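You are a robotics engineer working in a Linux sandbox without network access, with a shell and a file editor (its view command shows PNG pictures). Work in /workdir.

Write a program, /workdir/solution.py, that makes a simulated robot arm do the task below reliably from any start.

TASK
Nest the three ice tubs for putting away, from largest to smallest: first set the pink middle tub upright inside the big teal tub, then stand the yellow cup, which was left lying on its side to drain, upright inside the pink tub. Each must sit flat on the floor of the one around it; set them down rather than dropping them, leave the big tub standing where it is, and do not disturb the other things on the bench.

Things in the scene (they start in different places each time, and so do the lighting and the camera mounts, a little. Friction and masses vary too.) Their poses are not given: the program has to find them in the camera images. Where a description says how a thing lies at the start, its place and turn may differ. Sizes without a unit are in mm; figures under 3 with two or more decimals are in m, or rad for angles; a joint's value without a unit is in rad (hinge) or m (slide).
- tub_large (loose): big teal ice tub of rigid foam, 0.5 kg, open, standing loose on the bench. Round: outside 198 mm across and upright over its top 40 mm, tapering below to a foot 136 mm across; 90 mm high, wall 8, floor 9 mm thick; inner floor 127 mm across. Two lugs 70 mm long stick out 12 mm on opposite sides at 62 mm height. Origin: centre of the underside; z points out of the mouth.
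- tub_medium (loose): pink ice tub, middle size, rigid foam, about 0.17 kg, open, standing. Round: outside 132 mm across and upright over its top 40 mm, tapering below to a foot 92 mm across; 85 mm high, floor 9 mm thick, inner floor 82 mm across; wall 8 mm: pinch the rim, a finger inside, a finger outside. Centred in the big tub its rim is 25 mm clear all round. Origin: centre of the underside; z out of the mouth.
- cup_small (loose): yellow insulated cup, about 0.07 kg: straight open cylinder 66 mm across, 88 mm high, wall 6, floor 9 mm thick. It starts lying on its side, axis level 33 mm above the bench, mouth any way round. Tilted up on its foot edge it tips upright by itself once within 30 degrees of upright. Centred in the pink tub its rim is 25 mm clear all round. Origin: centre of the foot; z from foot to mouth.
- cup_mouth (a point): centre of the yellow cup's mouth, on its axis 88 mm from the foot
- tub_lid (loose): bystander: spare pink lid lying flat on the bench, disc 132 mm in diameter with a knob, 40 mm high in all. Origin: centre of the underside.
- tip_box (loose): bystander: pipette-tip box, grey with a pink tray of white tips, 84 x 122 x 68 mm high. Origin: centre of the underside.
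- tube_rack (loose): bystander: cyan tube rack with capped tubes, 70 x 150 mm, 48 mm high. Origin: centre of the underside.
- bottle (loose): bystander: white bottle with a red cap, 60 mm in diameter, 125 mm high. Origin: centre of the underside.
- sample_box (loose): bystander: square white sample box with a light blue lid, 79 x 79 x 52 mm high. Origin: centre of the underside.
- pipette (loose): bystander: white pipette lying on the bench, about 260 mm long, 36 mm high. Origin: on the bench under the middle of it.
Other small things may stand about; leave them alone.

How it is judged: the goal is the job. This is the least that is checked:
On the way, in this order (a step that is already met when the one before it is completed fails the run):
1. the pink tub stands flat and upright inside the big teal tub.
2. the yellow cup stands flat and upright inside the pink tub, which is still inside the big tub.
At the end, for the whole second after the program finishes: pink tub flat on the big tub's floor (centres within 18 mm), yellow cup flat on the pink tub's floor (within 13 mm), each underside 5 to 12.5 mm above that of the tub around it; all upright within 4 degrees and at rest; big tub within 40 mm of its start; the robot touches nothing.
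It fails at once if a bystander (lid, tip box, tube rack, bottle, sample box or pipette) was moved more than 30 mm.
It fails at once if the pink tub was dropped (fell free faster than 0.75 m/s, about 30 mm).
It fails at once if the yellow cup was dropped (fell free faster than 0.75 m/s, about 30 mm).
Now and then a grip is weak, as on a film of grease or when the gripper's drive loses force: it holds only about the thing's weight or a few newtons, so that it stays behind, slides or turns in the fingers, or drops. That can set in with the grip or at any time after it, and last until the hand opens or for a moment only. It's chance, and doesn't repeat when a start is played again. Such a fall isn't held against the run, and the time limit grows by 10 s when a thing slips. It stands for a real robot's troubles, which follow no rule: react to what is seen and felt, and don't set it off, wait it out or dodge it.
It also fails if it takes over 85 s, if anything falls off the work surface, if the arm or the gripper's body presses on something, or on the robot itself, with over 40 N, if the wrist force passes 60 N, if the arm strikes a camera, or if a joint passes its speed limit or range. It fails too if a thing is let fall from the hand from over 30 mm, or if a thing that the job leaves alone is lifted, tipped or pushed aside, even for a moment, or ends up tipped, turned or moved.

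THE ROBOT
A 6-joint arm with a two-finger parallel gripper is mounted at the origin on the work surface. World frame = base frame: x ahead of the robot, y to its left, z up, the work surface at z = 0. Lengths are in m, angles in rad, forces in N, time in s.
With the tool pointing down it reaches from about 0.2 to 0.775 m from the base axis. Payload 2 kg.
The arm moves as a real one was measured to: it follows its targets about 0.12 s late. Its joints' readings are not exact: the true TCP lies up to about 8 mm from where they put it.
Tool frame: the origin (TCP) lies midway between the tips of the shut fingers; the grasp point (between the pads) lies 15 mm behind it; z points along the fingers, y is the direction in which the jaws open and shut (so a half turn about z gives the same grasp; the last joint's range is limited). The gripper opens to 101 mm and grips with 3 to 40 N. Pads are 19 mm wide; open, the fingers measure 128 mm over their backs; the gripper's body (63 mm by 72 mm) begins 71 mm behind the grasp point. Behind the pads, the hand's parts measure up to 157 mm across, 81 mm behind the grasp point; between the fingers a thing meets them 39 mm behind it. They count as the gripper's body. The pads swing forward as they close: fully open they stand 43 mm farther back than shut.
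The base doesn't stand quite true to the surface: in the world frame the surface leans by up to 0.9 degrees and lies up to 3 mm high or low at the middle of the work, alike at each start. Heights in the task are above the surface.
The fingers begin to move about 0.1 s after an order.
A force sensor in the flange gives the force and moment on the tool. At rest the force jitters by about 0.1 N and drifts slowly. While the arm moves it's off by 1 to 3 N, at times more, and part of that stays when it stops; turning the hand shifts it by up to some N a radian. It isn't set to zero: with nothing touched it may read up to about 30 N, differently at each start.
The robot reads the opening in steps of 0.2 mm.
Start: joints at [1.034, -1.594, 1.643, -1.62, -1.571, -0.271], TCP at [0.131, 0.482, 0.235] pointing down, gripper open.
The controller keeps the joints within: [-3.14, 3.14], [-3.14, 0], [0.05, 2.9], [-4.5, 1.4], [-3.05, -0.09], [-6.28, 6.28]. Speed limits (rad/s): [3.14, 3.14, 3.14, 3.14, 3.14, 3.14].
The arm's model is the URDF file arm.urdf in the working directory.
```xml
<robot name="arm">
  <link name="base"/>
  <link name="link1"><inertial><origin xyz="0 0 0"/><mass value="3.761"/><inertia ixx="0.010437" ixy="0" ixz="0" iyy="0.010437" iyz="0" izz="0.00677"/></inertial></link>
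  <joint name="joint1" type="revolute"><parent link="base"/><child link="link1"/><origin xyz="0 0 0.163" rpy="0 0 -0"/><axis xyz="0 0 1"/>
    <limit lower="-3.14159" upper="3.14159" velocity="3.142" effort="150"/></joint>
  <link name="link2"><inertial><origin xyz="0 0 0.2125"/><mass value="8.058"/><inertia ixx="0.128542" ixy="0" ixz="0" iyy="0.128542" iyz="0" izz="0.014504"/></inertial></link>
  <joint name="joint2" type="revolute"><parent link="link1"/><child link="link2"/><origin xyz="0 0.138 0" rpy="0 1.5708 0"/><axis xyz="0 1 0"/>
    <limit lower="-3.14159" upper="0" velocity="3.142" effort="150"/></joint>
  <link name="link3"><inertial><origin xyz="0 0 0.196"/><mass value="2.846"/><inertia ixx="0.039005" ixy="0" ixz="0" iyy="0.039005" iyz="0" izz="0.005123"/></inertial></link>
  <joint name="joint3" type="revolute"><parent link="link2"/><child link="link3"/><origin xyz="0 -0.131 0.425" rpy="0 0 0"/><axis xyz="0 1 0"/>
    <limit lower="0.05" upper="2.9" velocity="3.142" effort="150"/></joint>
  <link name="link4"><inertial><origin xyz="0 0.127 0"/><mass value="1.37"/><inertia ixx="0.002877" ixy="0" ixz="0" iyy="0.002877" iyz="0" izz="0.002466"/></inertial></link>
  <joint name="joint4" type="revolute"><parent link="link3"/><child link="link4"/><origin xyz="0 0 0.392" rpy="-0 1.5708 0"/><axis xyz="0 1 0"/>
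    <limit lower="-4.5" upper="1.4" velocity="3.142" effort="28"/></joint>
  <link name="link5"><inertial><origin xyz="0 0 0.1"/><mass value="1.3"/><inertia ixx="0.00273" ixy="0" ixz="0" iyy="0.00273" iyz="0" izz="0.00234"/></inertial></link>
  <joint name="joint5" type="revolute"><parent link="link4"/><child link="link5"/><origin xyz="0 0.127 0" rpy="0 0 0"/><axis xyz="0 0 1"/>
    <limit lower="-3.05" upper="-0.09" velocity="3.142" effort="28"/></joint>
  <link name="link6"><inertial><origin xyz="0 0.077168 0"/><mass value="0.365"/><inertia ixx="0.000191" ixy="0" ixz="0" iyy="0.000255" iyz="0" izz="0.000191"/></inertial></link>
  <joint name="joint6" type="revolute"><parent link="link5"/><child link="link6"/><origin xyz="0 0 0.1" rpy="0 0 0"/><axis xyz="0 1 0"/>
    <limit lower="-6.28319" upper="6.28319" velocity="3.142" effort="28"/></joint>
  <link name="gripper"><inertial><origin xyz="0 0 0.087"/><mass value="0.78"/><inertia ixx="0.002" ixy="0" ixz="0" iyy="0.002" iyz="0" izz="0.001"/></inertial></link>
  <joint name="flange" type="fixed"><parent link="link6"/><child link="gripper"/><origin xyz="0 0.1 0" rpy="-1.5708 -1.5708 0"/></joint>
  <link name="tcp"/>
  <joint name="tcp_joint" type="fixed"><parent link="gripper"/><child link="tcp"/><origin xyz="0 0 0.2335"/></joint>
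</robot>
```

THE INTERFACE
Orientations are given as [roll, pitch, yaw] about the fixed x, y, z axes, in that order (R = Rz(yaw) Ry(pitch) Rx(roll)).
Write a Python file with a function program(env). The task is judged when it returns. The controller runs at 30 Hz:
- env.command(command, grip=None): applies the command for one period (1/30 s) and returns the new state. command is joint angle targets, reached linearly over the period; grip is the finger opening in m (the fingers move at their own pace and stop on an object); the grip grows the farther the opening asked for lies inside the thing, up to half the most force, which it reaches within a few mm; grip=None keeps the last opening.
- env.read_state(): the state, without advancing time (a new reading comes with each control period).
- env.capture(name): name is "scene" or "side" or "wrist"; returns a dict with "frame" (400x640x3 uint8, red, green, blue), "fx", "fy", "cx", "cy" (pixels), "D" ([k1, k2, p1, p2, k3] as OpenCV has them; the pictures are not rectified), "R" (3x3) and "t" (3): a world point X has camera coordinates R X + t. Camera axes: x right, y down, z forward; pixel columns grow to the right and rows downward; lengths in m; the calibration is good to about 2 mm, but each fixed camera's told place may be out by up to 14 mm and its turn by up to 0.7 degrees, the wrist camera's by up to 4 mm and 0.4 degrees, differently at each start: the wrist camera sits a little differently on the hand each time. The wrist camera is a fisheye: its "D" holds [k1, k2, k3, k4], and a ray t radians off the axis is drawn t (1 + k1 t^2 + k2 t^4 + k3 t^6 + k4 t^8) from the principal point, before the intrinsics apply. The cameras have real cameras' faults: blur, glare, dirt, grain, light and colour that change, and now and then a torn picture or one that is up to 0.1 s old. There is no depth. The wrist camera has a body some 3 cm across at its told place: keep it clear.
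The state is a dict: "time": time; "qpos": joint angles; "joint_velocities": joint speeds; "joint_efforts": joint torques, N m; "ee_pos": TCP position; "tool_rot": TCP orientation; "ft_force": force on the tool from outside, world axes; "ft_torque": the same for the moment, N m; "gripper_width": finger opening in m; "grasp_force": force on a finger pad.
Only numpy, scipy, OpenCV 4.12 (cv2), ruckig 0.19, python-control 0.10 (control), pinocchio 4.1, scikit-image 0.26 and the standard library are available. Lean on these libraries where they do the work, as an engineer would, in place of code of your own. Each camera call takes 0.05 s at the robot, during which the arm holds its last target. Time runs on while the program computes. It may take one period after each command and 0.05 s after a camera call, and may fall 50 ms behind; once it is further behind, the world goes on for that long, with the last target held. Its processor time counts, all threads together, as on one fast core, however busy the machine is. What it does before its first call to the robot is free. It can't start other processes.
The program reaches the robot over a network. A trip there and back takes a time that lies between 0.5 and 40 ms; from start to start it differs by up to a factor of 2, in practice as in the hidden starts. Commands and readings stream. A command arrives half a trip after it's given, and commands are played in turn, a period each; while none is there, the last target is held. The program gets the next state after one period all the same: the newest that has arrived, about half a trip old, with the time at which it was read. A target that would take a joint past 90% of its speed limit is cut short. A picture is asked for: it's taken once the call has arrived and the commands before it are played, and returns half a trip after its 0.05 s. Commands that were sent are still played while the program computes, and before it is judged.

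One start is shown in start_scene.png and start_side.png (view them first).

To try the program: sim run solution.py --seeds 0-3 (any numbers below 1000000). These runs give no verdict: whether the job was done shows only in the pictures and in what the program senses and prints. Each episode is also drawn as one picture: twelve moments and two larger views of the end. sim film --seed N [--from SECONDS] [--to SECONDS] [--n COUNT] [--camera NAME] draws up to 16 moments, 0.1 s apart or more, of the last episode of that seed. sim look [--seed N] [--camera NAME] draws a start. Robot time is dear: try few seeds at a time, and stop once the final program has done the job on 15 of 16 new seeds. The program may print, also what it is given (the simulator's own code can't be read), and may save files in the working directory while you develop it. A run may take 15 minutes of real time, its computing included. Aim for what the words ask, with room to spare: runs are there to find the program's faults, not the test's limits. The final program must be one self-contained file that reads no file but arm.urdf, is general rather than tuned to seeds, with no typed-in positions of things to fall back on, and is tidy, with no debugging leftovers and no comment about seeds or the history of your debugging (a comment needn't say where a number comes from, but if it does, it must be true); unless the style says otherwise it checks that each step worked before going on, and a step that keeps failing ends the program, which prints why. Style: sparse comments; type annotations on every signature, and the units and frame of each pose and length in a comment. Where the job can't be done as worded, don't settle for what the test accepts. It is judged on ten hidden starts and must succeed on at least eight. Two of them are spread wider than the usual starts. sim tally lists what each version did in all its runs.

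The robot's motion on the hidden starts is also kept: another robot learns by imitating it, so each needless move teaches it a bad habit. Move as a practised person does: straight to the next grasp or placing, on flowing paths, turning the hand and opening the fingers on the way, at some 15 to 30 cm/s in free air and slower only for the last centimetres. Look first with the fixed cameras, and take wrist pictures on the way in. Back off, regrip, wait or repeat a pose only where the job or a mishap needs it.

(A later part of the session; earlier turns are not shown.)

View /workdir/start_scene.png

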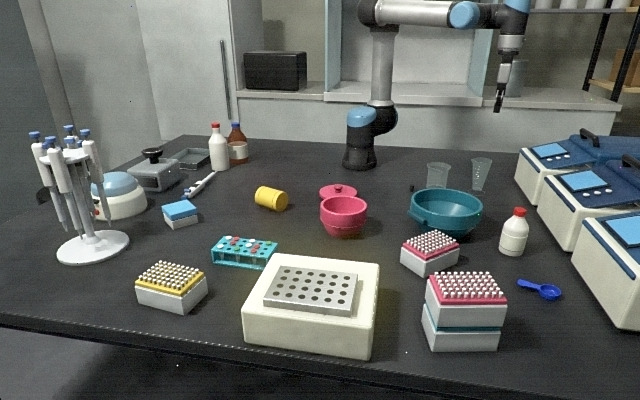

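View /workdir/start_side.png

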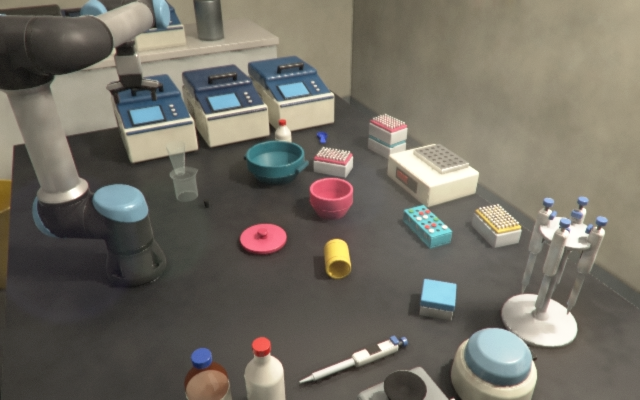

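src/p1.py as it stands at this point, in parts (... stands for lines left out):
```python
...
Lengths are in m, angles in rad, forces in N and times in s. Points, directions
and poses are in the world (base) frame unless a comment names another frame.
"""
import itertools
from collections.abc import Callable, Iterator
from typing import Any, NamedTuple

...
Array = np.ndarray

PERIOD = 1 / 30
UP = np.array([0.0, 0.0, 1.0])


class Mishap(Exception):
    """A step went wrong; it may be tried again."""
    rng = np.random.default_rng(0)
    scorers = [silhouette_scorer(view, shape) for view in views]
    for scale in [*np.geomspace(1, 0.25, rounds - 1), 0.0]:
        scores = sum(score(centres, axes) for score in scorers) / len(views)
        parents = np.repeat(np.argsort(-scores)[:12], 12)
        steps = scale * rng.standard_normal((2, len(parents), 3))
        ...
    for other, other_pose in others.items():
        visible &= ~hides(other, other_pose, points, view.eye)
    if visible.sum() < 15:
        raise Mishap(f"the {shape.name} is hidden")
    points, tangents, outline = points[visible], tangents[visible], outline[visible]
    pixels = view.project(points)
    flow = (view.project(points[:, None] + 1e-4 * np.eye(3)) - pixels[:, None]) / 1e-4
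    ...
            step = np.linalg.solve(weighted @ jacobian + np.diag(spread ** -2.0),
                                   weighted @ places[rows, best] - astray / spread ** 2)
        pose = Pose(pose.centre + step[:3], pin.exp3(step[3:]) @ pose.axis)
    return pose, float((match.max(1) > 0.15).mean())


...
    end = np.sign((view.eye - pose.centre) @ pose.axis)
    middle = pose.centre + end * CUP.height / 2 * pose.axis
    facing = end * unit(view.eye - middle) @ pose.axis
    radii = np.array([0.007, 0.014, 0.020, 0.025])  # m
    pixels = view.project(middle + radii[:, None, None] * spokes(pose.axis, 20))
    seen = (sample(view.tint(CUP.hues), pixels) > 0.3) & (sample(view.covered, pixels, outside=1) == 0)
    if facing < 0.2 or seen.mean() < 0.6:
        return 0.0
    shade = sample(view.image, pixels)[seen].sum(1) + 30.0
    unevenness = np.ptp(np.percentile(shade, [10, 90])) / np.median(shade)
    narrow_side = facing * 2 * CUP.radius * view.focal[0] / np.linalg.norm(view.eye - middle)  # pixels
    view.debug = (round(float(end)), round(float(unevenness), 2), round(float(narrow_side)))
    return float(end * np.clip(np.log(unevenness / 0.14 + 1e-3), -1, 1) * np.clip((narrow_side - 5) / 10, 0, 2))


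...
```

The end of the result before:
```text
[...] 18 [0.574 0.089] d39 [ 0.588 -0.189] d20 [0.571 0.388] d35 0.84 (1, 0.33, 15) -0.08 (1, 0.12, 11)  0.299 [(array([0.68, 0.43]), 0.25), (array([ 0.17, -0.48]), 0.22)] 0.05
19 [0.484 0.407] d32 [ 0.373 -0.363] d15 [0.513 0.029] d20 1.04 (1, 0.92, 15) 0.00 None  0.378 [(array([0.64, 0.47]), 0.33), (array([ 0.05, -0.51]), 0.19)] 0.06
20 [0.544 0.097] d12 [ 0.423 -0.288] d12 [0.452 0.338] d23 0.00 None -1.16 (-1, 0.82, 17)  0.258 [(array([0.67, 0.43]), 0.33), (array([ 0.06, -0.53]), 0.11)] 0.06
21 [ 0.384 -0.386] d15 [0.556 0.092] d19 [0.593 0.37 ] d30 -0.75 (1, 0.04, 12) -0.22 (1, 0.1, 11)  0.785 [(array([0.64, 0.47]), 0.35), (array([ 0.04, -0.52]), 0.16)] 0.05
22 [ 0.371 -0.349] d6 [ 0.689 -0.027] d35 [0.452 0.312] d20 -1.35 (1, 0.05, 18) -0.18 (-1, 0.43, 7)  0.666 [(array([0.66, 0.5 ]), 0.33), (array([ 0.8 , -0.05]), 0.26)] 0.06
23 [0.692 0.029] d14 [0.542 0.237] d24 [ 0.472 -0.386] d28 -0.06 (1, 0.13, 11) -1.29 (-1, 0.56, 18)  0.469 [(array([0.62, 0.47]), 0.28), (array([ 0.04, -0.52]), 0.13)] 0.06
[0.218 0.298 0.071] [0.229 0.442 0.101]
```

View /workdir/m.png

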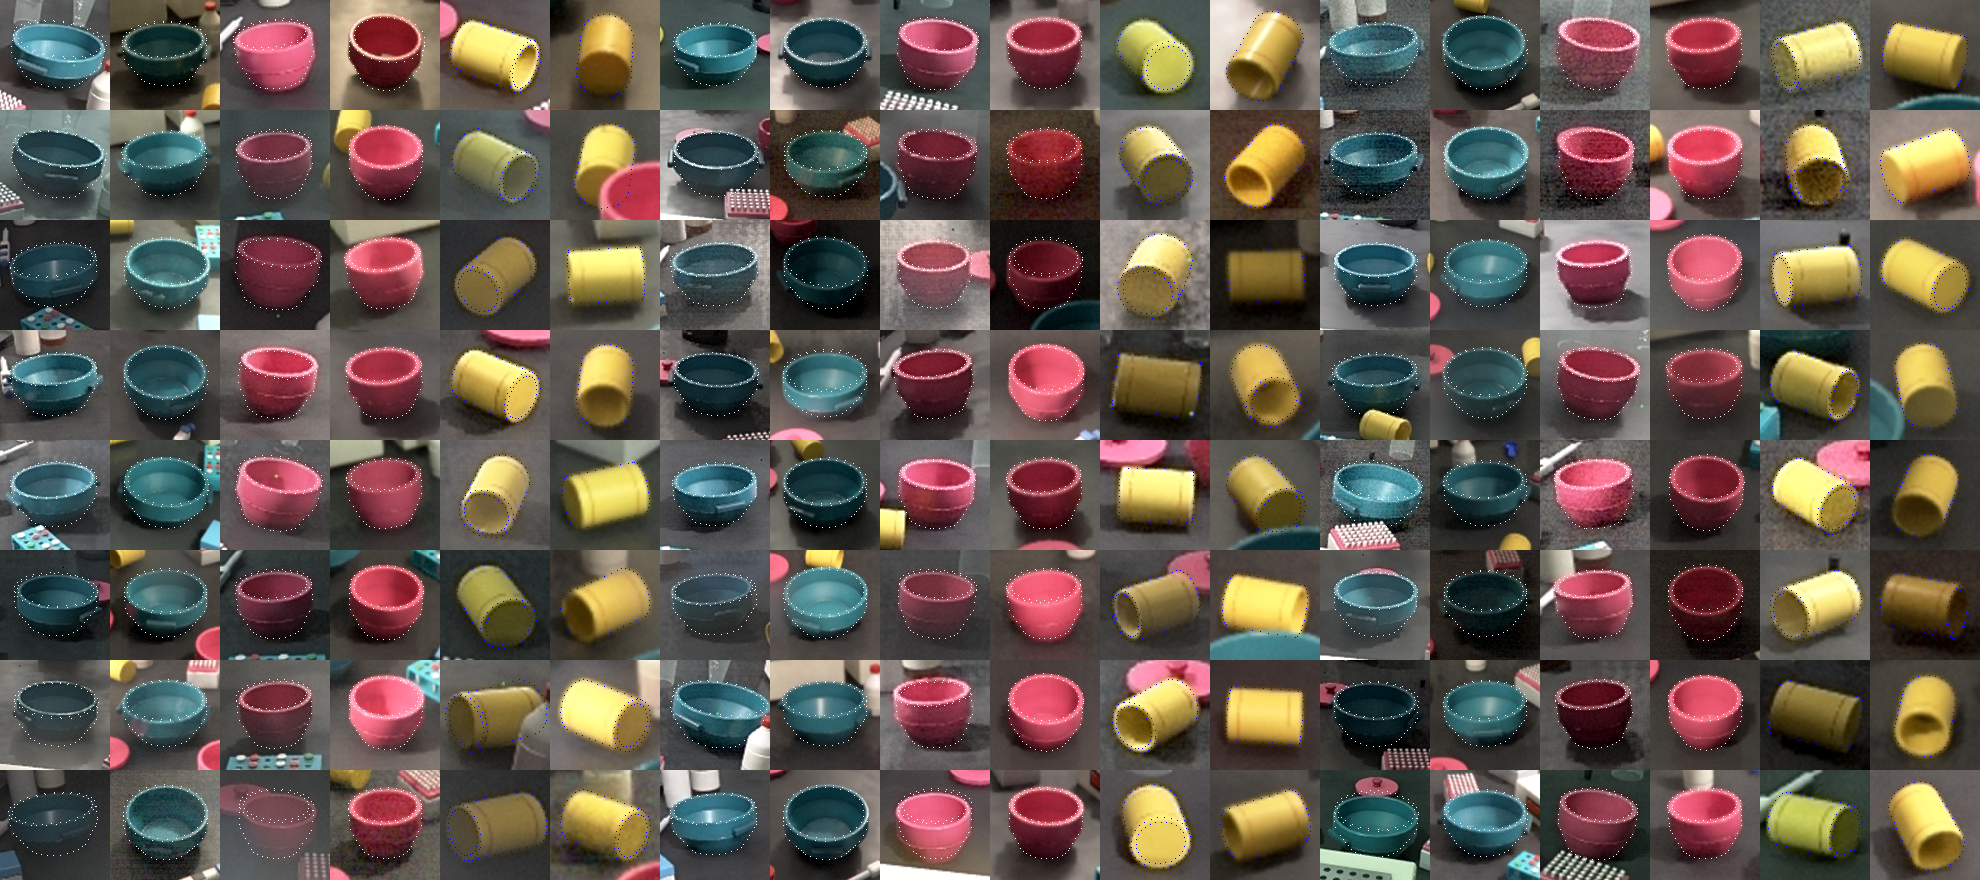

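```bash
cd /workdir; python - <<'E'
s=open('src/p1.py').read()
s=s.replace('''    radii = np.array([0.007, 0.014, 0.020, 0.025])  # m
''','''    radii = np.array([0.007, 0.014, 0.020, 0.026])  # m
''')
s=s.replace('''    shade = sample(view.image, pixels)[seen].sum(1) + 30.0
    unevenness = np.ptp(np.percentile(shade, [10, 90])) / np.median(shade)
''','''    shade = ndimage.uniform_filter1d(np.log(sample(view.image, pixels).sum(2) + 30.0), 3, mode="wrap")[seen]
    ramp = np.column_stack([pixels[seen], np.ones(len(shade))])
    unevenness = np.std(shade - ramp @ np.linalg.lstsq(ramp, shade, rcond=None)[0])
''').replace('round(float(unevenness), 2)','round(float(unevenness), 3)').replace('unevenness / 0.14','unevenness / 0.035')
s=s.replace('''        scores = sum(score(centres''','''        centres[:, 2] = np.maximum(centres[:, 2], rest_height(shape, axes) - 0.012)
        scores = sum(score(centres''')
s=s.replace("return pose, float((match.max(1) > 0.15).mean())","return pose, float(np.minimum(match.max(1) / 0.3, 1).mean())")
open('src/p1.py','w').write(s)
E
cat > src/p2.py <<'E'


# ---------------------------------------------------------------- arm

def to_pose(station: Array) -> pin.SE3:
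    """TCP pose of a station: radius (m), azimuth (rad) and height (m) about the base axis,
    then yaw from the azimuth, pitch, and roll from pointing down (rad)."""
    radius, azimuth, height, twist, pitch, roll = station
    return pin.SE3(pin.rpy.rpyToMatrix(np.pi + roll, pitch, azimuth + twist),
                   np.array([radius * np.cos(azimuth), radius * np.sin(azimuth), height]))


def to_station(tool: pin.SE3, near_twist: float) -> Array:
    """Station of a TCP pose, with the twist (rad) nearest near_twist that the last joint allows."""
    x, y, z = tool.translation
    roll, pitch, yaw = pin.rpy.matrixToRpy(tool.rotation)
    azimuth = np.arctan2(y, x)
    twist = near_twist + wrap(yaw - azimuth - near_twist)
    if abs(twist) > 5.2 and abs(twist - near_twist) > 0.5:
        twist = wrap(twist)
    return np.array([np.hypot(x, y), azimuth, z, twist, pitch, wrap(roll - np.pi)])


def shifted(tool: pin.SE3, offset: Array) -> pin.SE3:
    return pin.SE3(tool.rotation, tool.translation + offset)


def transformed(frame: pin.SE3, points: Array) -> Array:
    return points @ frame.rotation.T + frame.translation


def turning(start: Array, end: Array) -> Array:
    """The smallest rotation that takes one direction to another."""
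    return pin.Quaternion.FromTwoVectors(start, end).matrix()


class Kinematics:
    LOWER = np.array([-3.14, -3.14, 0.05, -4.5, -3.05, -6.28])
    UPPER = np.array([3.14, 0.0, 2.9, 1.4, -0.09, 6.28])

    def __init__(self) -> None:
        self.model = pin.buildModelFromUrdf("arm.urdf")
        self.data = self.model.createData()
        self.tcp = self.model.getFrameId("tcp")

    def forward(self, joints: Array) -> pin.SE3:
        pin.framesForwardKinematics(self.model, self.data, joints)
        return self.data.oMf[self.tcp].copy()

    def inverse(self, tool: pin.SE3, joints: Array) -> Array | None:
        for _ in range(20):
            now = self.forward(joints)
            error = np.concatenate([tool.translation - now.translation, pin.log3(tool.rotation @ now.rotation.T)])
            if error @ error < 1e-11:
                return joints if np.all((joints > self.LOWER) & (joints < self.UPPER)) else None
            jacobian = pin.computeFrameJacobian(self.model, self.data, joints, self.tcp, pin.LOCAL_WORLD_ALIGNED)
            step = np.linalg.solve(jacobian.T @ jacobian + 1e-6 * np.eye(6), jacobian.T @ error)
            joints = joints + step * min(1.0, 0.4 / np.abs(step).max())
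        return None

    def comfortable(self, tool: pin.SE3, camera: Array) -> bool:
        """Whether the pose is well within the joints' ranges and keeps the wrist and
        its camera (m, tool frame) off the rest of the arm."""
        _, azimuth, _, twist, _, _ = to_station(tool, 0.0)
        joints = self.inverse(tool, np.array([azimuth - 0.3, -1.5, 1.8, -1.85, -1.57, -twist - 0.3]))
        if joints is None or np.any(np.minimum(joints - self.LOWER, self.UPPER - joints) < 0.3) or joints[2] < 0.65:
            return False
        frames = self.data.oMi
        links = [(np.linspace(0 * UP, 0.16 * UP, 5), 0.08),
                 (np.linspace(frames[1].translation, frames[2].translation, 4), 0.07),
                 (transformed(frames[2], np.linspace(0 * UP, 0.425 * UP, 12)), 0.065),
                 (transformed(frames[3], np.linspace(0 * UP, 0.392 * UP, 12)), 0.055)]
        ends = [(tool.act(camera), 0.025), (frames[6].translation, 0.055), (frames[5].translation, 0.045)]
        gaps = [np.linalg.norm(line - point, axis=1).min() - girth - size
                for (line, girth), (point, size) in itertools.product(links, ends)]
        return min(gaps) > 0.02 and np.hypot(*frames[4].translation[:2]) > 0.2 and frames[4].translation[2] > 0.17


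class Stroke(NamedTuple):
    change: Array  # of the station
    start: float  # s on the robot's motion clock
    profile: ruckig.Trajectory  # from 0 to 1

    @property
    def end(self) -> float:
        return self.start + self.profile.duration

    def still_to_go(self, clock: float) -> Array:
        return self.change * (1 - self.profile.at_time(max(clock - self.start, 0.0))[0][0])


class Robot:
    """Streams the sum of overlapping jerk-limited strokes, and watches force and grip meanwhile."""
    JOINT_STEP = 2.2 * PERIOD  # rad per period
    BUMP = 25.0  # N

    def __init__(self, env: Any) -> None:
        self.env = env
        self.kinematics = Kinematics()
        self.state = env.read_state()
        self.joints = np.array(self.state["qpos"], float)
        tool = self.kinematics.forward(self.joints)
        self.goal = to_station(tool, -self.joints[5])  # where the strokes end
        self.strokes: list[Stroke] = []
        self.clock = 0.0
        self.grip = float(self.state["gripper_width"])  # m, ordered opening
        self.held_width: float | None = None  # m
        self.forces = [np.array(self.state["ft_force"])]
        self.first_view = View(env.capture("wrist"), fisheye=True)
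        self.mount = tool.actInv(pin.SE3(self.first_view.rotation.T, self.first_view.eye))  # camera in tool frame
        self.mask_hand(self.first_view)

    @property
    def target(self) -> pin.SE3:
        return to_pose(self.goal)

    @property
    def time_left(self) -> float:
        return max([stroke.end - self.clock for stroke in self.strokes], default=0.0)

    def mask_hand(self, view: View) -> None:
        opening = float(np.clip(self.state["gripper_width"], 0, 0.101))
        view.cover([transformed(self.mount.inverse(), part) for part in hand_parts(opening)])

    def look(self) -> tuple[View, pin.SE3]:
        """A wrist picture and the TCP pose it was taken at."""
        view = View(self.env.capture("wrist"), fisheye=True)
        self.state = self.env.read_state()
        self.mask_hand(view)
        return view, pin.SE3(view.rotation.T, view.eye) * self.mount.inverse()

    def station(self, clock: float) -> Array:
        return self.goal - sum(stroke.still_to_go(clock) for stroke in self.strokes)

    def add_stroke(self, change: Array, speed: float, delay: float = 0.0, at_least: float = 0.0) -> float:
        """Add a change of station at a speed (m/s); returns the time (s) until it ends."""
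        arc = (self.goal[0] + change[0] / 2) * change[1]
        size = max(np.linalg.norm([change[0], arc, change[2]]), np.linalg.norm(change[3:] * [0.18, 0.3, 0.3]), 1e-5)
        order = ruckig.InputParameter(1)
        order.current_position, order.target_position = [0.0], [1.0]
        order.max_velocity, order.max_acceleration, order.max_jerk = [speed / size], [0.8 / size], [4.0 / size]
        order.minimum_duration = at_least
        profile = ruckig.Trajectory(1)
        ruckig.Ruckig(1).calculate(order, profile)
        self.strokes.append(Stroke(change, self.clock + delay, profile))
        self.goal = self.goal + change
        return delay + profile.duration

    def steer(self, tool: pin.SE3, speed: float, delay: float = 0.0, at_least: float = 0.0) -> float:
        return self.add_stroke(to_station(tool, self.goal[3]) - self.goal, speed, delay, at_least)

    def rise(self, height: float, speed: float, delay: float = 0.0, at_least: float = 0.0) -> float:
        return self.add_stroke(height * np.eye(6)[2], speed, delay, at_least)

    def tick(self, pace: float = 1.0) -> None:
        for _ in range(8):
            joints = self.kinematics.inverse(to_pose(self.station(self.clock + pace * PERIOD)), self.joints)
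            if joints is not None and np.abs(joints - self.joints).max() <= self.JOINT_STEP:
                break
            pace *= 0.8
        else:
            self.stop_at(self.joints)
            raise Mishap("the path leaves the arm's reach")
        self.clock += pace * PERIOD
        self.strokes = [stroke for stroke in self.strokes if stroke.end > self.clock]
        self.joints = joints
        self.state = self.env.command(joints, self.grip)
        self.forces = self.forces[-11:] + [np.array(self.state["ft_force"])]

    def stop_at(self, joints: Array) -> None:
        self.joints = np.array(joints, float)
        self.goal = to_station(self.kinematics.forward(self.joints), self.station(self.clock)[3])
        self.strokes = []

    def brake(self) -> None:
        for pace in np.linspace(0.85, 0.15, 6) if self.strokes else ():
            self.tick(pace)
        self.stop_at(self.joints)

    def run_until_touch(self, force: float, leaving: float = 0.0) -> bool:
        """Play the strokes but for their last seconds; stop where the force (N) suddenly changes."""
        at_start = np.median(self.forces, axis=0)
        while self.time_left > leaving:
            self.tick()
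            if self.held_width is not None and self.state["gripper_width"] < self.held_width - 0.005:
                self.held_width = None
                raise Mishap("it slipped out of the fingers")
            now = self.forces[-1]
            if np.linalg.norm(now - np.median(self.forces, axis=0)) > force or np.linalg.norm(now - at_start) > self.BUMP:
                self.stop_at(self.state["qpos"])
                return True
        return False

    def run(self, leaving: float = 0.0, force: float = BUMP) -> None:
        if self.run_until_touch(force, leaving):
            raise Mishap("the hand met something on its way")

    def close(self, width: float) -> None:
        """Grip a thing of the given width (m)."""
        self.grip = max(width - 0.012, 0.0)
        widths = []
        while len(widths) < 8 or (np.ptp(widths[-3:]) > 0.0003 and len(widths) < 40):
            self.tick()
            widths.append(self.state["gripper_width"])
        if not -0.004 < widths[-1] - width < 0.006:
            raise Mishap(f"the fingers closed to {widths[-1] * 1000:.0f} mm, not {width * 1000:.0f} mm")
        if self.state["grasp_force"] < 8.0:
            raise Mishap("the grip is weak")
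        self.held_width = min(widths[-1], width)

    def start_opening(self, opening: float) -> None:
        self.held_width, self.grip = None, opening
        self.tick()

    def finish_opening(self) -> None:
        for _ in range(30):
            if self.state["gripper_width"] > self.grip - 0.004:
                return
            self.tick()
        raise Mishap("the fingers do not open")


# ---------------------------------------------------------------- planning

class Handling(NamedTuple):
    """Finger openings, m."""
    approach: float
    held: float
    release: float


HANDLING = {PINK: Handling(0.040, PINK.wall, 0.019), CUP: Handling(0.090, 2 * CUP.radius, 0.076)}
FREE_SPEED, NEAR_SPEED, TOUCH_SPEED = 0.28, 0.15, 0.016  # m/s
# What is not looked for is taken to stand this high (m) beyond this distance (m) from the thing handled.
CLUTTER = ((0.068, 0.115), (0.102, 0.150))
TRAVEL_HEIGHT = 0.118  # m under the hand and its load


class Grasp(NamedTuple):
    tool: pin.SE3  # TCP pose
    awkwardness: float  # worth this much turning of the hand, rad
    nests: bool  # whether the thing can be stood in a tub from this grasp


def tool_at(point: Array, jaws: Array, fingers: Array, width: float) -> pin.SE3:
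    """TCP pose that has the point (m) between the pads, 13 mm behind their tips, at an opening (m)."""
    return pin.SE3(np.column_stack([pin.skew(jaws) @ fingers, jaws, fingers]),
                   point + (0.013 + pad_setback(width)) * fingers)


def cup_grasps(pose: Pose) -> Iterator[Grasp]:
    """Grasps across the cup. Taken at a slant near its mouth, a lying cup is stood up by a quarter turn."""
    if abs(pose.axis[2]) > 0.9:
        jaw_lines, slants = spokes(pose.axis, 12), {0: 0.0, 25: 0.5, 135: 0.0}
    else:
        jaw_lines = spokes(pose.axis, 2)
        slants = {45: 0.0, 40: 0.1, 50: 0.3, 55: 0.6, 25: 0.8, 90: 0.0, 70: 0.5, 110: 0.5, 135: 1.0}
    for jaws, (degrees, awkwardness) in itertools.product(jaw_lines, slants.items()):
        slant = np.radians(degrees)
        fingers = min((pin.exp3(side * slant * jaws) @ -pose.axis for side in (-1, 1)), key=lambda v: v[2])
        along = 0.028 * np.sign(90 - degrees) * (abs(90 - degrees) > 30)  # m from the centre
        yield Grasp(tool_at(pose.centre + along * pose.axis, jaws, fingers, 2 * CUP.radius), awkwardness, degrees < 60)


def tub_grasps(pose: Pose) -> Iterator[Grasp]:
    """Pinches of the pink tub's rim; slanted ones only if it has tipped."""
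    slants = (0.0,) if pose.axis[2] > 0.85 else (0.0, -0.35, 0.35, -0.6, 0.6)
    for outward, side, slant in itertools.product(spokes(pose.axis, 16), (-1, 1), slants):
        point = pose.centre + (PINK.radius - PINK.wall / 2) * outward + (PINK.height / 2 - 0.015) * pose.axis
        fingers = pin.exp3(slant * outward) @ -pose.axis
        yield Grasp(tool_at(point, side * outward, fingers, PINK.wall), 2 * abs(slant), True)


def grasps_of(shape: Shape, pose: Pose) -> list[Grasp]:
    grasps = cup_grasps(pose) if shape == CUP else tub_grasps(pose)
    return [grasp for grasp in grasps if grasp.tool.rotation[2, 2] < -0.6]


def placing(rotation: Array, held: Pose, goal: Pose) -> pin.SE3:
    """TCP pose, turned least from the rotation, that brings a held thing (tool frame) to the goal."""
    rotation = turning(rotation @ held.axis, goal.axis) @ rotation
    return pin.SE3(rotation, goal.centre - rotation @ held.centre)


def spun(tool: pin.SE3, centre: Array) -> list[pin.SE3]:
    """The TCP pose turned in steps all round the vertical through a centre (m)."""
    spins = [pin.exp3(angle * UP) for angle in np.radians(np.arange(0, 360, 15))]
    return [pin.SE3(spin, centre - spin @ centre) * tool for spin in spins]


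def effort(start: pin.SE3, end: pin.SE3) -> float:
    """How far (rad) the wrist turns between two TCP poses."""
    first = to_station(start, 0.0)
    return float(np.linalg.norm(wrap(to_station(end, 0.0)[3:] - first[3:])))


@functools.cache
def hand_points(opening: float) -> Array:
    """Points (m, tool frame) over the fingers and the gripper's body at an opening (m)."""
    points = [np.linspace(part, np.roll(part, 1, 0), 3)[:2].reshape(-1, 3) for part in hand_parts(opening)[1:]]
    body = itertools.product((-0.0315, 0.0, 0.0315), (-0.036, 0.0, 0.036), np.arange(-0.086, -0.24, -0.02))
    return np.vstack(points + [list(body)])


class Bench:
    """What is known of the things on the bench, and where the hand fits between them."""

    def __init__(self, robot: Robot) -> None:
        self.robot = robot
        self.level = 0.0  # m, height of the surface as last seen from the wrist
        views = [View(robot.env.capture(name), fisheye=False) for name in FIXED_CAMERAS]
        found = {shape: find_on_bench(views, shape, CUP.lying_tilt * (shape == CUP)) for shape in SHAPES}
        self.poses = {shape: pose for shape, (pose, _) in found.items()}
        self.teal_as_seen = found[TEAL][1]  # m, by each fixed camera
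        self.vacated = [self.poses[CUP].centre, self.poses[PINK].centre]  # m
        self.bottles = [spot for spot, strength in colour_spots(views, BOTTLE_CAP_HUES, BOTTLE_HEIGHT - 0.007, 0.015, 3)
                        if strength > 0.05 and np.linalg.norm(spot - self.poses[PINK].centre) > 0.12]  # m
        self.mouth_belief = 0.0
        self.unstudied = views + [robot.first_view]

    def fixed_views(self) -> list[View]:
        """Fresh pictures, their cameras shifted to agree with the wrist camera about the teal tub."""
        views = [View(self.robot.env.capture(name), fisheye=False) for name in FIXED_CAMERAS]
        for view, seen in zip(views, self.teal_as_seen):
            view.eye += self.poses[TEAL].centre - seen
        return views

    def others(self, shape: Shape) -> dict[Shape, Pose]:
        return {other: pose for other, pose in self.poses.items() if other != shape}

    def on_surface(self, shape: Shape) -> bool:
        apart, _ = cylindrical(self.poses[TEAL], self.poses[shape].centre)
        return shape == TEAL or apart > TEAL.radius + 0.01

    def resting(self, shape: Shape, place: Array, axis: Array) -> Pose:
        return Pose(np.append(place[:2], self.level + rest_height(shape, axis)), axis)

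    def seat(self, shape: Shape, host: Shape) -> Pose:
        """Pose of the shape standing in the middle of the host's floor."""
        return Pose(self.poses[host].centre + (FLOOR + (shape.height - host.height) / 2) * UP, UP)

    def fit(self, view: View, shape: Shape, shift: Array, turn: Array) -> Pose | None:
        """The shape's pose in a picture, if it lies within about shift (m) and turn (rad) of the known one."""
        prior = self.poses[shape]
        rough, _ = search_near(shape, [view], prior, shift, turn)
        fits = [fit_edges(view, shape, start, self.others(shape), prior, np.concatenate([shift, turn]))
                for start in (prior, rough)]
        pose, support = max(fits, key=lambda fit: fit[1])
        return pose if support > 0.5 else None

    def measure(self, view: View, shape: Shape, shift: float) -> bool:
        """Update the pose of a resting shape that is known to about shift (m)."""
        turn = np.full(3, 0.004 if self.on_surface(shape) else 0.03)
        pose = self.fit(view, shape, np.array([shift, shift, 0.004]), turn + 0.12 * UP)
        if pose is not None:
            self.poses[shape] = pose
            if shape == CUP:
                self.weigh_mouth(view, pose)
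            elif self.on_surface(shape):
                self.level = float(pose.centre[2] - rest_height(shape, pose.axis))
        return pose is not None

    def weigh_mouth(self, view: View, seen: Pose) -> None:
        """Add a picture's evidence on which end of the cup is open, and turn the known pose round if need be."""
        known = self.poses[CUP]
        belief = self.mouth_belief + mouth_evidence(view, seen) * np.sign(seen.axis @ known.axis)
        if belief < 0:
            self.poses[CUP] = Pose(known.centre, -known.axis)
        self.mouth_belief = min(abs(belief), 3.0)

    def study_cup(self) -> None:
        """Find the cup's open end in the pictures taken so far."""
        for view in self.unstudied:
            pose = self.fit(view, CUP, np.array([0.018, 0.018, 0.003]), np.array([0.004, 0.004, 0.15]))
            if pose is not None:
                self.weigh_mouth(view, pose)
        self.unstudied = []

    def bottle_tops(self, points: Array) -> Array:
        """Height (m) of a bottle under or close beside each point, else 0."""
        near = [np.linalg.norm((points - spot)[:, :2], axis=1) < 0.065 for spot in self.bottles]
        return BOTTLE_HEIGHT * np.any(near, axis=0) + np.zeros(len(points))

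    def hand_at(self, tool: pin.SE3, opening: float) -> Array:
        """Points (m) over the hand and the underside of its camera."""
        camera = tool.act(self.robot.mount.translation) - 0.018 * UP
        return np.vstack([transformed(tool, hand_points(opening)), camera + 0.015 * spokes(UP, 4)])

    def clearance(self, tool: pin.SE3, opening: float, shape: Shape, centre: Array) -> float:
        """Least gap (m) from the hand, at work on the shape at a centre (m), to everything else."""
        points = self.hand_at(tool, opening)
        away = np.linalg.norm((points - centre)[:, :2], axis=1)
        tops = np.max([self.bottle_tops(points) * (away > 0.08)]
                      + [height * (away > distance) for height, distance in CLUTTER], axis=0)
        gaps = [shell_distance(other, pose, points).min() for other, pose in self.others(shape).items()]
        return float(min((points[:, 2] - self.level - tops).min() + 0.008, *gaps))

    def fits(self, tool: pin.SE3, opening: float, shape: Shape, centre: Array, margin: float) -> bool:
        camera = self.robot.mount.translation
        return (self.clearance(tool, opening, shape, centre) > margin
                and all(self.robot.kinematics.comfortable(shifted(tool, lift * UP), camera) for lift in (0.0, 0.1)))

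    def usable_grasps(self, shape: Shape, pose: Pose, opening: float, margin: float, start: pin.SE3,
                      nests: bool) -> Iterator[Grasp]:
        """Grasps with room for the hand, the handiest from the start pose first."""
        grasps = [grasp for grasp in grasps_of(shape, pose) if grasp.nests == nests]
        for grasp in sorted(grasps, key=lambda g: g.awkwardness + effort(start, g.tool)):
            if self.fits(grasp.tool, opening, shape, pose.centre, margin):
                yield grasp

    def nesting_pose(self, shape: Shape, host: Shape, start: pin.SE3, held: Pose) -> pin.SE3 | None:
        """The handiest TCP pose from the start pose that seats a held shape (tool frame) in the host."""
        seat = self.seat(shape, host)
        tools = sorted(spun(placing(start.rotation, held, seat), seat.centre), key=lambda tool: effort(start, tool))
        return next((tool for tool in tools if self.fits(tool, HANDLING[shape].release, shape, seat.centre, 0.002)), None)

    def nesting_grasp(self, shape: Shape, host: Shape, opening: float, margin: float) -> pin.SE3 | None:
        """The grasp from which the shape goes into the host with the least turning in all."""
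        pose, start, plans = self.poses[shape], self.robot.target, []
        for grasp in itertools.islice(self.usable_grasps(shape, pose, opening, margin, start, nests=True), 8):
            cost = grasp.awkwardness + effort(start, grasp.tool)
            end = self.nesting_pose(shape, host, grasp.tool, pose.moved(grasp.tool.inverse()))
            if end is not None:
                plans.append((cost + effort(grasp.tool, end), grasp.tool))
        return min(plans, key=lambda plan: plan[0])[1] if plans else None

    def laying_pose(self, start: pin.SE3, held: Pose, places: list[Array]) -> pin.SE3 | None:
        """TCP pose that lays the held cup (tool frame) at one of the places (m) so that it can be taken at a slant."""
        level = unit(np.cross(start.rotation[:, 1], UP))
        for place in places:
            goals = [self.resting(CUP, place, side * level) for side in (-1, 1)]
            flat = min((placing(start.rotation, held, goal) for goal in goals), key=lambda tool: tool.rotation[2, 2])
            for tool in sorted(spun(flat, goals[0].centre), key=lambda tool: effort(start, tool)):
                pose, opening = held.moved(tool), HANDLING[CUP].approach
                regrasps = self.usable_grasps(CUP, pose, opening, 0.008, tool, nests=True)
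                if self.fits(tool, opening, CUP, pose.centre, 0.008) and any(g.awkwardness == 0.1 for g in regrasps):
                    return tool
        return None


# ---------------------------------------------------------------- the job

class Job:
    ATTEMPTS = 5

    def __init__(self, env: Any) -> None:
        self.robot = Robot(env)
        self.bench = Bench(self.robot)
        self.held = Pose(np.zeros(3), UP)  # tool frame; valid while the robot holds something

    def headroom(self, tool: pin.SE3, shape: Shape) -> float:
        """How far (m) the hand and its load are above the height at which they may travel."""
        points = self.bench.hand_at(tool, HANDLING[shape].held)
        if self.robot.held_width is not None:
            load = self.held.moved(tool)
            points = np.vstack([points] + [load.centre + along * load.axis + radius * spokes(load.axis, 12)
                                           for radius, along in rings(shape)])
        tallest = max(pose.centre[2] + rest_height(other, -pose.axis) for other, pose in self.bench.others(shape).items())
        floor = max(self.bench.level + TRAVEL_HEIGHT, tallest + 0.02)
        return float((points[:, 2] - np.maximum(floor, self.bench.bottle_tops(points) + 0.02)).min())

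    def travel(self, tool: pin.SE3, way_out: Array, shape: Shape) -> None:
        """Head for the point over the clutter on the way out from a TCP pose; returns just before arriving."""
        robot = self.robot
        hover = shifted(tool, max(-self.headroom(tool, shape), 0.03) * way_out / way_out[2])
        start, end = robot.goal, to_station(hover, robot.goal[3])
        cruise = max(end[2], *(s[2] - self.headroom(to_pose(s), shape) for s in np.linspace(start, end, 9)))
        too_low = -self.headroom(robot.target, shape)
        delay = max(robot.rise(too_low, FREE_SPEED) - 0.42, 0.0) if too_low > 0.002 else 0.0
        cruise_change = cruise - robot.goal[2]
        arrival = robot.add_stroke((end - start) * [1, 1, 0, 1, 1, 1], FREE_SPEED, delay)
        robot.rise(cruise_change, FREE_SPEED, delay, (arrival - delay) * (0.5 if cruise_change > 0 else 1.0))
        robot.rise(end[2] - cruise, FREE_SPEED, max(arrival - 0.6, (arrival + delay) / 2))
        robot.run(leaving=0.25)

    def aim(self, shape: Shape, tool: pin.SE3, shift: float) -> pin.SE3:
        """Take a wrist picture and move a grasp along with the shape, known to about shift (m)."""
        before = self.bench.poses[shape]
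        for _ in range(3):
            view, _ = self.robot.look()
            if self.bench.measure(view, shape, shift):
                break
            self.robot.run()
        else:
            raise Mishap(f"the {shape.name} is not where it was seen")
        if shape == PINK:
            self.bench.unstudied.append(view)
        after = self.bench.poses[shape]
        if after.axis @ before.axis < 0:
            raise Mishap("the cup's mouth is at its other end")
        turn = turning(before.axis, after.axis)
        return pin.SE3(turn, after.centre - turn @ before.centre) * tool

    def grasp(self, shape: Shape, tool: pin.SE3) -> None:
        self.robot.steer(tool, NEAR_SPEED)
        self.robot.run(leaving=0.07, force=10.0)
        self.robot.close(HANDLING[shape].held)
        self.held = self.bench.poses[shape].moved(tool.inverse())

    def pick(self, shape: Shape, tool: pin.SE3, opening: float) -> None:
        robot = self.robot
        robot.grip = opening
        way_out = -tool.rotation[:, 2]
        self.travel(tool, way_out, shape)
        tool = self.aim(shape, tool, 0.015)
        robot.steer(shifted(tool, 0.045 * way_out), NEAR_SPEED, at_least=0.6)
        robot.run(leaving=0.15)
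        self.grasp(shape, self.aim(shape, tool, 0.006))

    def lower(self, tool: pin.SE3) -> None:
        """Bring the load down at a TCP pose until it is felt to stand."""
        robot = self.robot
        arrival = robot.steer(shifted(tool, 0.007 * UP), NEAR_SPEED)
        creep = robot.rise(-0.020, TOUCH_SPEED, delay=max(arrival - 0.25, 0.0))
        if not (robot.run_until_touch(7.0, leaving=creep - arrival) or robot.run_until_touch(3.0)):
            raise Mishap("nothing was felt under the load")
        if robot.goal[2] > tool.translation[2] + 0.010:
            raise Mishap("the load caught on something")

    def lay_cup(self, places: list[Array]) -> None:
        """Lay the held cup down, turned so that its mouth can be reached, and leave the open fingers round it."""
        robot, bench = self.robot, self.bench
        tool = bench.laying_pose(robot.target, self.held, places)
        if tool is None:
            raise Mishap("there is no room to turn the cup")
        if np.linalg.norm(self.held.moved(tool).centre - self.held.moved(robot.target).centre) < 0.015:
            robot.rise(0.015, NEAR_SPEED)
            robot.steer(shifted(tool, 0.015 * UP), FREE_SPEED, delay=0.2)
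            robot.run(leaving=0.4)
        else:
            self.travel(tool, UP, CUP)
        self.lower(tool)
        bench.poses[CUP] = self.held.moved(robot.target)
        robot.start_opening(HANDLING[CUP].approach)
        robot.finish_opening()

    def fetch(self, shape: Shape, host: Shape) -> None:
        bench = self.bench
        free = bench.on_surface(shape)
        opening, margin = (HANDLING[shape].approach, 0.008) if free else (HANDLING[shape].release, -0.002)
        tool = bench.nesting_grasp(shape, host, opening, margin)
        if tool is not None:
            self.pick(shape, tool, opening)
            return
        grasp = next(bench.usable_grasps(shape, bench.poses[shape], opening, min(margin, 0.003), self.robot.target,
                                         nests=False), None)
        if grasp is None:
            raise Mishap(f"the {shape.name} lies so that it cannot be grasped")
        self.pick(CUP, grasp.tool, opening)
        self.lay_cup([bench.poses[CUP].centre] * free + bench.vacated)
        tool = bench.nesting_grasp(CUP, host, HANDLING[CUP].approach, 0.003)
        if tool is None:
            raise Mishap("the cup's mouth is still out of reach")
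        self.robot.steer(shifted(tool, 0.005 * UP), FREE_SPEED)
        self.robot.run(leaving=0.1, force=10.0)
        self.grasp(CUP, self.aim(CUP, tool, 0.006))

    def line_up(self, shape: Shape, host: Shape, tool: pin.SE3, shift: float) -> pin.SE3:
        """Measure the load and its host, known to about shift (m), in one picture; returns the corrected TCP pose."""
        bench = self.bench
        for slack in (1, 4, 10):
            view, seen_from = self.robot.look()
            bench.poses[shape] = self.held.moved(seen_from)
            load = bench.fit(view, shape, np.full(3, 0.003 * slack), np.full(3, 0.05 * slack))
            if load is not None:
                bench.poses[shape], self.held = load, load.moved(seen_from.inverse())
                if bench.measure(view, host, shift):
                    break
            self.robot.run()
        else:
            raise Mishap(f"the {shape.name} and the {host.name} cannot both be made out")
        if shape == PINK:
            bench.unstudied.append(view)
        return placing(tool.rotation, self.held, bench.seat(shape, host))

    def deliver(self, shape: Shape, host: Shape) -> None:
        robot, bench = self.robot, self.bench
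        tool = bench.nesting_pose(shape, host, robot.target, self.held)
        if tool is None:
            if shape == CUP:
                self.lay_cup(bench.vacated)
            raise Mishap(f"the {shape.name} does not fit into the {host.name} as it is held")
        self.travel(tool, UP, shape)
        tool = self.line_up(shape, host, tool, 0.015 if host == TEAL else 0.008)
        if not bench.fits(tool, HANDLING[shape].release, shape, bench.poses[host].centre, -0.003):
            raise Mishap(f"the {shape.name} has shifted in the fingers")
        robot.steer(shifted(tool, (host.height - FLOOR + 0.005) * UP), NEAR_SPEED, at_least=0.6)
        robot.run(leaving=0.15, force=10.0)
        self.lower(self.line_up(shape, host, tool, 0.006))
        bench.poses[shape] = self.held.moved(robot.target)
        robot.start_opening(HANDLING[shape].release)
        bench.study_cup()
        robot.finish_opening()

    def is_nested(self, shape: Shape, host: Shape) -> bool:
        pose = self.bench.poses[shape]
        aside, above = cylindrical(self.bench.seat(shape, host), pose.centre)
        return aside < (0.015 if shape == PINK else 0.010) and abs(above) < 0.007 and angle_between(pose.axis, UP) < 0.07

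    def withdraw(self, shape: Shape, host: Shape) -> None:
        """Rise clear, and check on the way that the shape stands in its host."""
        robot = self.robot
        robot.rise(max(-self.headroom(robot.target, shape), 0.05), FREE_SPEED)
        for leaving in (0.2, 0.0, 0.0):
            robot.run(leaving)
            view, _ = robot.look()
            if self.bench.measure(view, shape, 0.004):
                self.bench.measure(view, host, 0.004)
                if self.is_nested(shape, host):
                    return
        raise Mishap(f"the {shape.name} is not seen to stand flat in the {host.name}")

    def find_again(self, shape: Shape) -> None:
        raise NotImplementedError

    def recover(self, shape: Shape) -> None:
        robot = self.robot
        robot.brake()
        if robot.held_width is None:
            robot.start_opening(max(robot.grip, HANDLING[shape].release))
            robot.finish_opening()
        robot.rise(max(-self.headroom(robot.target, shape), 0.0), NEAR_SPEED)
        robot.run()
        if robot.held_width is None:
            self.find_again(shape)

    def nest(self, shape: Shape, host: Shape) -> None:
        for attempt in range(self.ATTEMPTS):
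            try:
                if attempt:
                    self.recover(shape)
                if self.robot.held_width is None:
                    if self.is_nested(shape, host):
                        return
                    self.fetch(shape, host)
                self.deliver(shape, host)
                self.withdraw(shape, host)
                return
            except Mishap as mishap:
                print(f"{shape.name}, attempt {attempt + 1}: {mishap}")
        raise Mishap(f"the {shape.name} could not be put into the {host.name}")


def program(env: Any) -> None:
    cv2.setNumThreads(1)
    try:
        job = Job(env)
        job.nest(PINK, TEAL)
        job.nest(CUP, PINK)
        job.robot.run()
        print("Done: the three tubs are nested.")
    except Mishap as mishap:
        print(f"Stopped: {mishap}.")
E
python - <<'E'
s=open('/workdir/src/p1.py').read()
s=s.replace("import itertools\n","import functools\nimport itertools\n").replace('UP = np.array([0.0, 0.0, 1.0])\n','UP = np.array([0.0, 0.0, 1.0])\nFIXED_CAMERAS = ("scene", "side")\n')
s=s.replace('''        raise Mishap(f"the {shape.name} is hidden")
''','''        return np.zeros((1, 2 * span + 1)), np.zeros((1, 6))
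''')
open('/workdir/src/p1.py','w').write(s)
E
cat > src/dev.py <<'E'


# ---- development recorder (not part of the solution)
import pickle as _pk, time as _tm, traceback as _tb, zlib as _z
np.set_printoptions(precision=4,suppress=True,linewidth=200)
_program=program
class _Env:
    def __init__(s,e): s.e=e;s.L=[];s.C=[];s.F=[];s.ev=[]
    def read_state(s): return s.e.read_state()
    def command(s,q,g=None):
        g=_fault(s,g);st=s.e.command(q,g);s.L.append((np.array(q),g,st));return st
    def capture(s,n):
        c=s.e.capture(n);s.C.append((n,c,s.e.read_state()));c['_i']=len(s.C)-1;return c
def _fault(s,g): return g
def program(env):
    E=_Env(env);T=lambda:env.read_state()['time']
    vi=View.__init__
    def init(s,shot,fisheye): vi(s,shot,fisheye);s.i=shot['_i']
    View.__init__=init
    global fit_edges,mouth_evidence
    fe=fit_edges;sup=[]
    def fit_edges(*a):
        r=fe(*a);sup.append(r);return r
    me=mouth_evidence
    def mouth_evidence(v,p):
        v.debug=None;r=me(v,p);print(f'#   mouth v{v.i} {r:.2f} {v.debug} axis {p.axis.round(1)}');return r
    bf=Bench.fit
    def fit(s,v,sh,*a):
        pr=s.poses[sh];sup.clear();r=bf(s,v,sh,*a);p,q=max(sup,key=lambda f:f[1])
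        E.F.append((v.i,sh.name,tuple(p),q,tuple(pr),a,{k.name:tuple(x) for k,x in s.others(sh).items()},v.eye.copy()))
        print(f'#  {T():.2f} v{v.i} {sh.name} {p.centre} d{((p.centre-pr.centre)*1e3).round(1)} tilt {np.degrees(angle_between(p.axis,UP)):.1f} da {np.degrees(angle_between(p.axis,pr.axis)):.1f} sup {[round(f[1],2) for f in sup]}');return r
    Bench.fit=fit
    def wrapm(n):
        f=getattr(Job,n)
        def g(s,*a,**k):
            E.job=s;t=T();E.ev.append((t,n,a[0].name if a and isinstance(a[0],Shape) else ''));r=f(s,*a,**k);x=''
            if n=='lower':x=f'contact at {(s.robot.goal[2]-a[0].translation[2])*1e3:.1f} mm'
            if n=='grasp':x=f"w {s.robot.state['gripper_width']:.4f} f {s.robot.state['grasp_force']:.1f}"
            if n=='find_again':x=str(s.bench.poses[a[0]])
            print(f'# {n} {t:.2f}-{T():.2f} {s.robot.goal.round(2)} {x}');return r
        setattr(Job,n,g)
    for n in('travel','grasp','lower','lay_cup','withdraw','find_again'):wrapm(n)
    tag='%08x'%_z.crc32(np.array(env.read_state()['ft_force']).tobytes())
    try:_program(E)
    except Exception:print(_tb.format_exc())
    print('TAG',tag,f'end {T():.1f}')
    _pk.dump((E.L,E.C,E.F,E.ev),open(f'data/run_{tag}.pkl','wb'))
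E
cat > go.sh <<'E'
#!/bin/bash
cd /workdir; cat src/p1.py src/p2.py > solution.py; cat solution.py src/dev.py $2 > dev_run.py
sim run dev_run.py --seeds $1 > last.log 2>&1
python - <<'P'
import re,os
for m in re.finditer(r'seed (\d+): .*?TAG (\w+)',open('last.log').read(),re.S):
    os.rename(f'data/run_{m[2]}.pkl',f'data/s{m[1]}.pkl');open(f'data/s{m[1]}.log','w').write(m[0])
P
E
chmod +x go.sh; OMP_NUM_THREADS=1 python t1.py 2>&1 | sed 's/\[(array.*//; s/ \[.*\] d[0-9]*//'; ./go.sh 0-1; cat last.log
```

```text
0 0.54 (1, 0.107, 10) -0.24 (-1, 0.042, 18)  0.246 
1 -0.62 (1, 0.02, 16) -1.28 (-1, 0.154, 18)  0.286 
2 0.09 (1, 0.045, 9) -0.00 (1, 0.035, 6)  0.254 
3 0.47 (1, 0.055, 15) 0.00 None  0.445 
4 -0.16 (1, 0.031, 18) -1.17 (-1, 0.212, 17)  0.331 
5 1.39 (1, 0.161, 19) 0.00 (-1, 0.035, 8)  0.476 
6 -1.34 (1, 0.013, 19) 0.00 None  0.295 
7 0.23 (1, 0.041, 19) 0.00 None  0.674 
8 0.05 (1, 0.042, 8) -0.15 (1, 0.029, 13)  0.213 
9 -0.42 (1, 0.021, 13) -1.33 (-1, 0.132, 18)  0.355 
10 0.00 None 1.08 (1, 0.109, 16)  0.292 
11 0.69 (1, 0.121, 12) 0.03 (-1, 0.034, 18)  0.196 
12 0.96 (1, 0.064, 21) -0.12 (-1, 0.076, 7)  0.336 
13 0.00 None 0.67 (1, 0.065, 16)  0.263 
14 -0.09 (1, 0.032, 15) -1.30 (-1, 0.146, 18)  0.259 
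15 0.34 (1, 0.045, 19) -0.56 (-1, 0.121, 11)  0.311 
16 0.60 (1, 0.127, 11) -0.00 (1, 0.034, 6)  0.238 
17 0.31 (1, 0.05, 14) 0.29 (1, 0.11, 8)  0.236 
18 0.97 (1, 0.093, 15) 0.07 (1, 0.039, 11)  0.299 
19 1.04 (1, 0.197, 15) 0.00 None  0.378 
20 0.00 None -1.16 (-1, 0.22, 17)  0.258 
21 -0.55 (1, 0.017, 12) -0.02 (1, 0.034, 11)  0.785 
22 -0.81 (1, 0.019, 18) -0.18 (-1, 0.145, 7)  0.666 
23 0.24 (1, 0.053, 11) -1.29 (-1, 0.207, 18)  0.469 
[0.218 0.298 0.071] [0.229 0.442 0.101]
seed 0: ran (3.37 s, 0.08 s of it while the program computed)
  peaks (forces smoothed over 0.04 s; joint_speed as a share of its limit): {'wrist_N': 1.55, 'joint_speed': 0.18}
  printed:
    # travel 0.25-1.55 [0.5  0.76 0.12 0.02 0.   0.  ] 
    #  1.61 v3 pink tub [0.4134 0.3066 0.0414] d[ 5.9  2.1 -1.1] tilt 0.0 da 0.0 sup [0.19, 0.17]
    #  1.90 v4 pink tub [0.3647 0.2558 0.0456] d[-42.8 -48.7   3.1] tilt 0.0 da 0.0 sup [0.18, 0.23]
    #  1.96 v5 pink tub [0.356  0.2663 0.045 ] d[-51.5 -38.2   2.5] tilt 0.0 da 0.0 sup [0.18, 0.21]
    pink tub, attempt 1: the pink tub is not where it was seen
    Traceback (most recent call last):
      File "/workdir/dev_run.py", line 1084, in program
        try:_program(E)
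            ~~~~~~~~^^^
      File "/workdir/dev_run.py", line 1035, in program
        job.nest(PINK, TEAL)
        ~~~~~~~~^^^^^^^^^^^^
      File "/workdir/dev_run.py", line 1018, in nest
        self.recover(shape)
        ~~~~~~~~~~~~^^^^^^^
      File "/workdir/dev_run.py", line 1012, in recover
        self.find_again(shape)
        ~~~~~~~~~~~~~~~^^^^^^^
      File "/workdir/dev_run.py", line 1076, in g
        E.job=s;t=T();E.ev.append((t,n,a[0].name if a and isinstance(a[0],Shape) else ''));r=f(s,*a,**k);x=''
                                                                                             ~^^^^^^^^^^
      File "/workdir/dev_run.py", line 1001, in find_again
        raise NotImplementedError
    NotImplementedError
    
    TAG 83d5905e end 2.1
seed 1: ran (22.6 s, 0.24 s of it while the program computed)
  peaks (forces smoothed over 0.04 s; joint_speed as a share of its limit): {'wrist_N': 7.98, 'joint_speed': 0.57}
  printed:
    # travel 0.25-4.18 [ 0.62 -0.49  0.12  0.1   0.    0.  ] 
    #  4.25 v3 pink tub [ 0.5659 -0.23    0.0426] d[-6.1  5.   0.1] tilt 0.0 da 0.0 sup [0.83, 0.83]
    #  4.78 v4 pink tub [ 0.5659 -0.2297  0.042 ] d[ 0.1  0.3 -0.6] tilt 0.1 da 0.0 sup [0.87, 0.87]
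    # grasp 4.78-5.91 [ 0.61 -0.49  0.06  0.09 -0.   -0.  ] w 0.0086 f 18.5
    # travel 5.91-9.01 [0.63 0.5  0.17 0.16 0.   0.  ] 
    #  9.07 v5 pink tub [0.5301 0.3315 0.1605] d[-1.1 -0.4  0.7] tilt 1.3 da 1.3 sup [0.79, 0.79]
    #  9.07 v5 teal tub [0.5156 0.361  0.0434] d[-3.4  9.  -1.6] tilt 0.0 da 0.0 sup [0.77, 0.76]
    #  9.60 v6 pink tub [0.5166 0.3579 0.1441] d[0.3 0.  0.3] tilt 0.7 da 0.3 sup [0.79, 0.77]
    #  9.60 v6 teal tub [0.5158 0.3613 0.0425] d[ 0.3  0.3 -0.9] tilt 0.0 da 0.0 sup [0.78, 0.78]
    # lower 9.60-10.73 [0.64 0.51 0.06 0.14 0.02 0.01] contact at 2.5 mm
    #  10.77 v1 yellow cup [ 0.5969 -0.08    0.0305] d[10.6  6.2 -2.5] tilt 90.0 da 6.0 sup [0.93, 0.92]
    #   mouth v1 0.44 (1, 0.054, 15) axis [0.6 0.8 0. ]
    #  10.77 v2 yellow cup [ 0.5799 -0.099   0.0319] d[ -6.4 -12.8  -1.1] tilt 90.0 da 6.7 sup [0.81, 0.81]
    #   mouth v2 0.00 None axis [ 0.6  0.8 -0. ]
    #  10.77 v0 yellow cup [ 0.5853 -0.1006  0.0322] d[ -1.  -14.4  -0.8] tilt 90.0 da 5.9 sup [0.92, 0.93]
    #   mouth v0 0.04 (1, 0.12, 5) axis [0.6 0.8 0. ]
    #  10.77 v3 yellow cup [ 0.5803 -0.0805  0.0322] d[-6.   5.6 -0.8] tilt 90.0 da 6.4 sup [0.89, 0.53]
    #   mouth v3 0.00 None axis [0.6 0.8 0. ]
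    #  10.82 v4 yellow cup [ 0.5805 -0.08    0.0314] d[-5.8  6.2 -1.6] tilt 90.0 da 6.2 sup [0.75, 0.76]
    #   mouth v4 0.00 None axis [ 0.6  0.8 -0. ]
    #  10.82 v5 yellow cup [ 0.577  -0.0875  0.0335] d[-9.3 -1.3  0.5] tilt 90.0 da 6.4 sup [0.73, 0.73]
    #   mouth v5 1.67 (1, 0.125, 22) axis [0.6 0.8 0. ]
    #  10.82 v6 yellow cup [ 0.577  -0.0886  0.0333] d[-9.3 -2.4  0.3] tilt 90.0 da 6.5 sup [0.75, 0.75]
    #   mouth v6 1.69 (1, 0.117, 22) axis [0.6 0.8 0. ]
    #  11.53 v7 pink tub [0.5143 0.3616 0.0498] d[-1.6  0.4 -1.7] tilt 0.9 da 0.9 sup [0.91, 0.9]
    #  11.53 v7 teal tub [0.5157 0.3616 0.0413] d[-0.1  0.3 -1.3] tilt 0.1 da 0.1 sup [0.77, 0.54]
    # withdraw 10.91-11.53 [0.64 0.51 0.12 0.14 0.02 0.01] 
    # travel 11.58-13.68 [ 0.66 -0.01  0.11 -2.3  -0.79  0.  ] 
    #  13.74 v8 yellow cup [ 0.5852 -0.0869  0.0335] d[-1.  -0.7  0.5] tilt 90.0 da 6.0 sup [0.84, 0.85]
    #   mouth v8 1.40 (1, 0.08, 22) axis [ 0.6  0.8 -0. ]
    #  14.68 v9 yellow cup [ 0.5847 -0.0878  0.0315] d[-0.5 -0.9 -2. ] tilt 90.0 da 0.6 sup [1.0, 1.0]
    #   mouth v9 0.94 (1, 0.066, 20) axis [ 0.6  0.8 -0. ]
    # grasp 14.68-15.74 [ 0.6  -0.14  0.01 -2.06 -0.79 -0.  ] w 0.0647 f 22.7
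    # travel 15.74-18.34 [ 0.64  0.64  0.17 -2.04  0.79  0.  ] 
    #  18.40 v10 yellow cup [0.5273 0.3381 0.1598] d[ 0.8 -0.3  0.5] tilt 4.1 da 1.1 sup [0.95, 0.94]
    #  18.40 v10 pink tub [0.5175 0.3607 0.0501] d[ 3.3 -1.   0.3] tilt 1.3 da 1.2 sup [0.85, 0.84]
    #  18.93 v11 yellow cup [0.5168 0.3639 0.1447] d[ 0.2  3.  -2.8] tilt 2.1 da 2.1 sup [0.96, 0.89]
    #  18.93 v11 pink tub [0.5177 0.3605 0.0497] d[ 0.2 -0.2 -0.4] tilt 1.3 da 0.1 sup [0.78, 0.79]
    # lower 18.93-20.26 [ 0.64  0.63  0.07 -2.    0.8   0.05] contact at -1.6 mm
    #  21.09 v12 yellow cup [0.5181 0.3586 0.0556] d[ 0.4 -2.  -3. ] tilt 0.5 da 0.5 sup [0.83, 0.59]
    #   mouth v12 1.88 (1, 0.089, 28) axis [ 0. -0.  1.]
    #  21.09 v12 pink tub [0.518  0.362  0.0498] d[0.3 1.5 0.1] tilt 0.4 da 0.9 sup [0.79, 0.77]
    # withdraw 20.46-21.09 [ 0.64  0.63  0.12 -2.    0.8   0.05] 
    Done: the three tubs are nested.
    TAG 1eabc2df end 21.3
seed 0 drawn, picture: /workdir/pics/film_27_0.png
seed 1 drawn, picture: /workdir/pics/film_27_1.png
2 run
```

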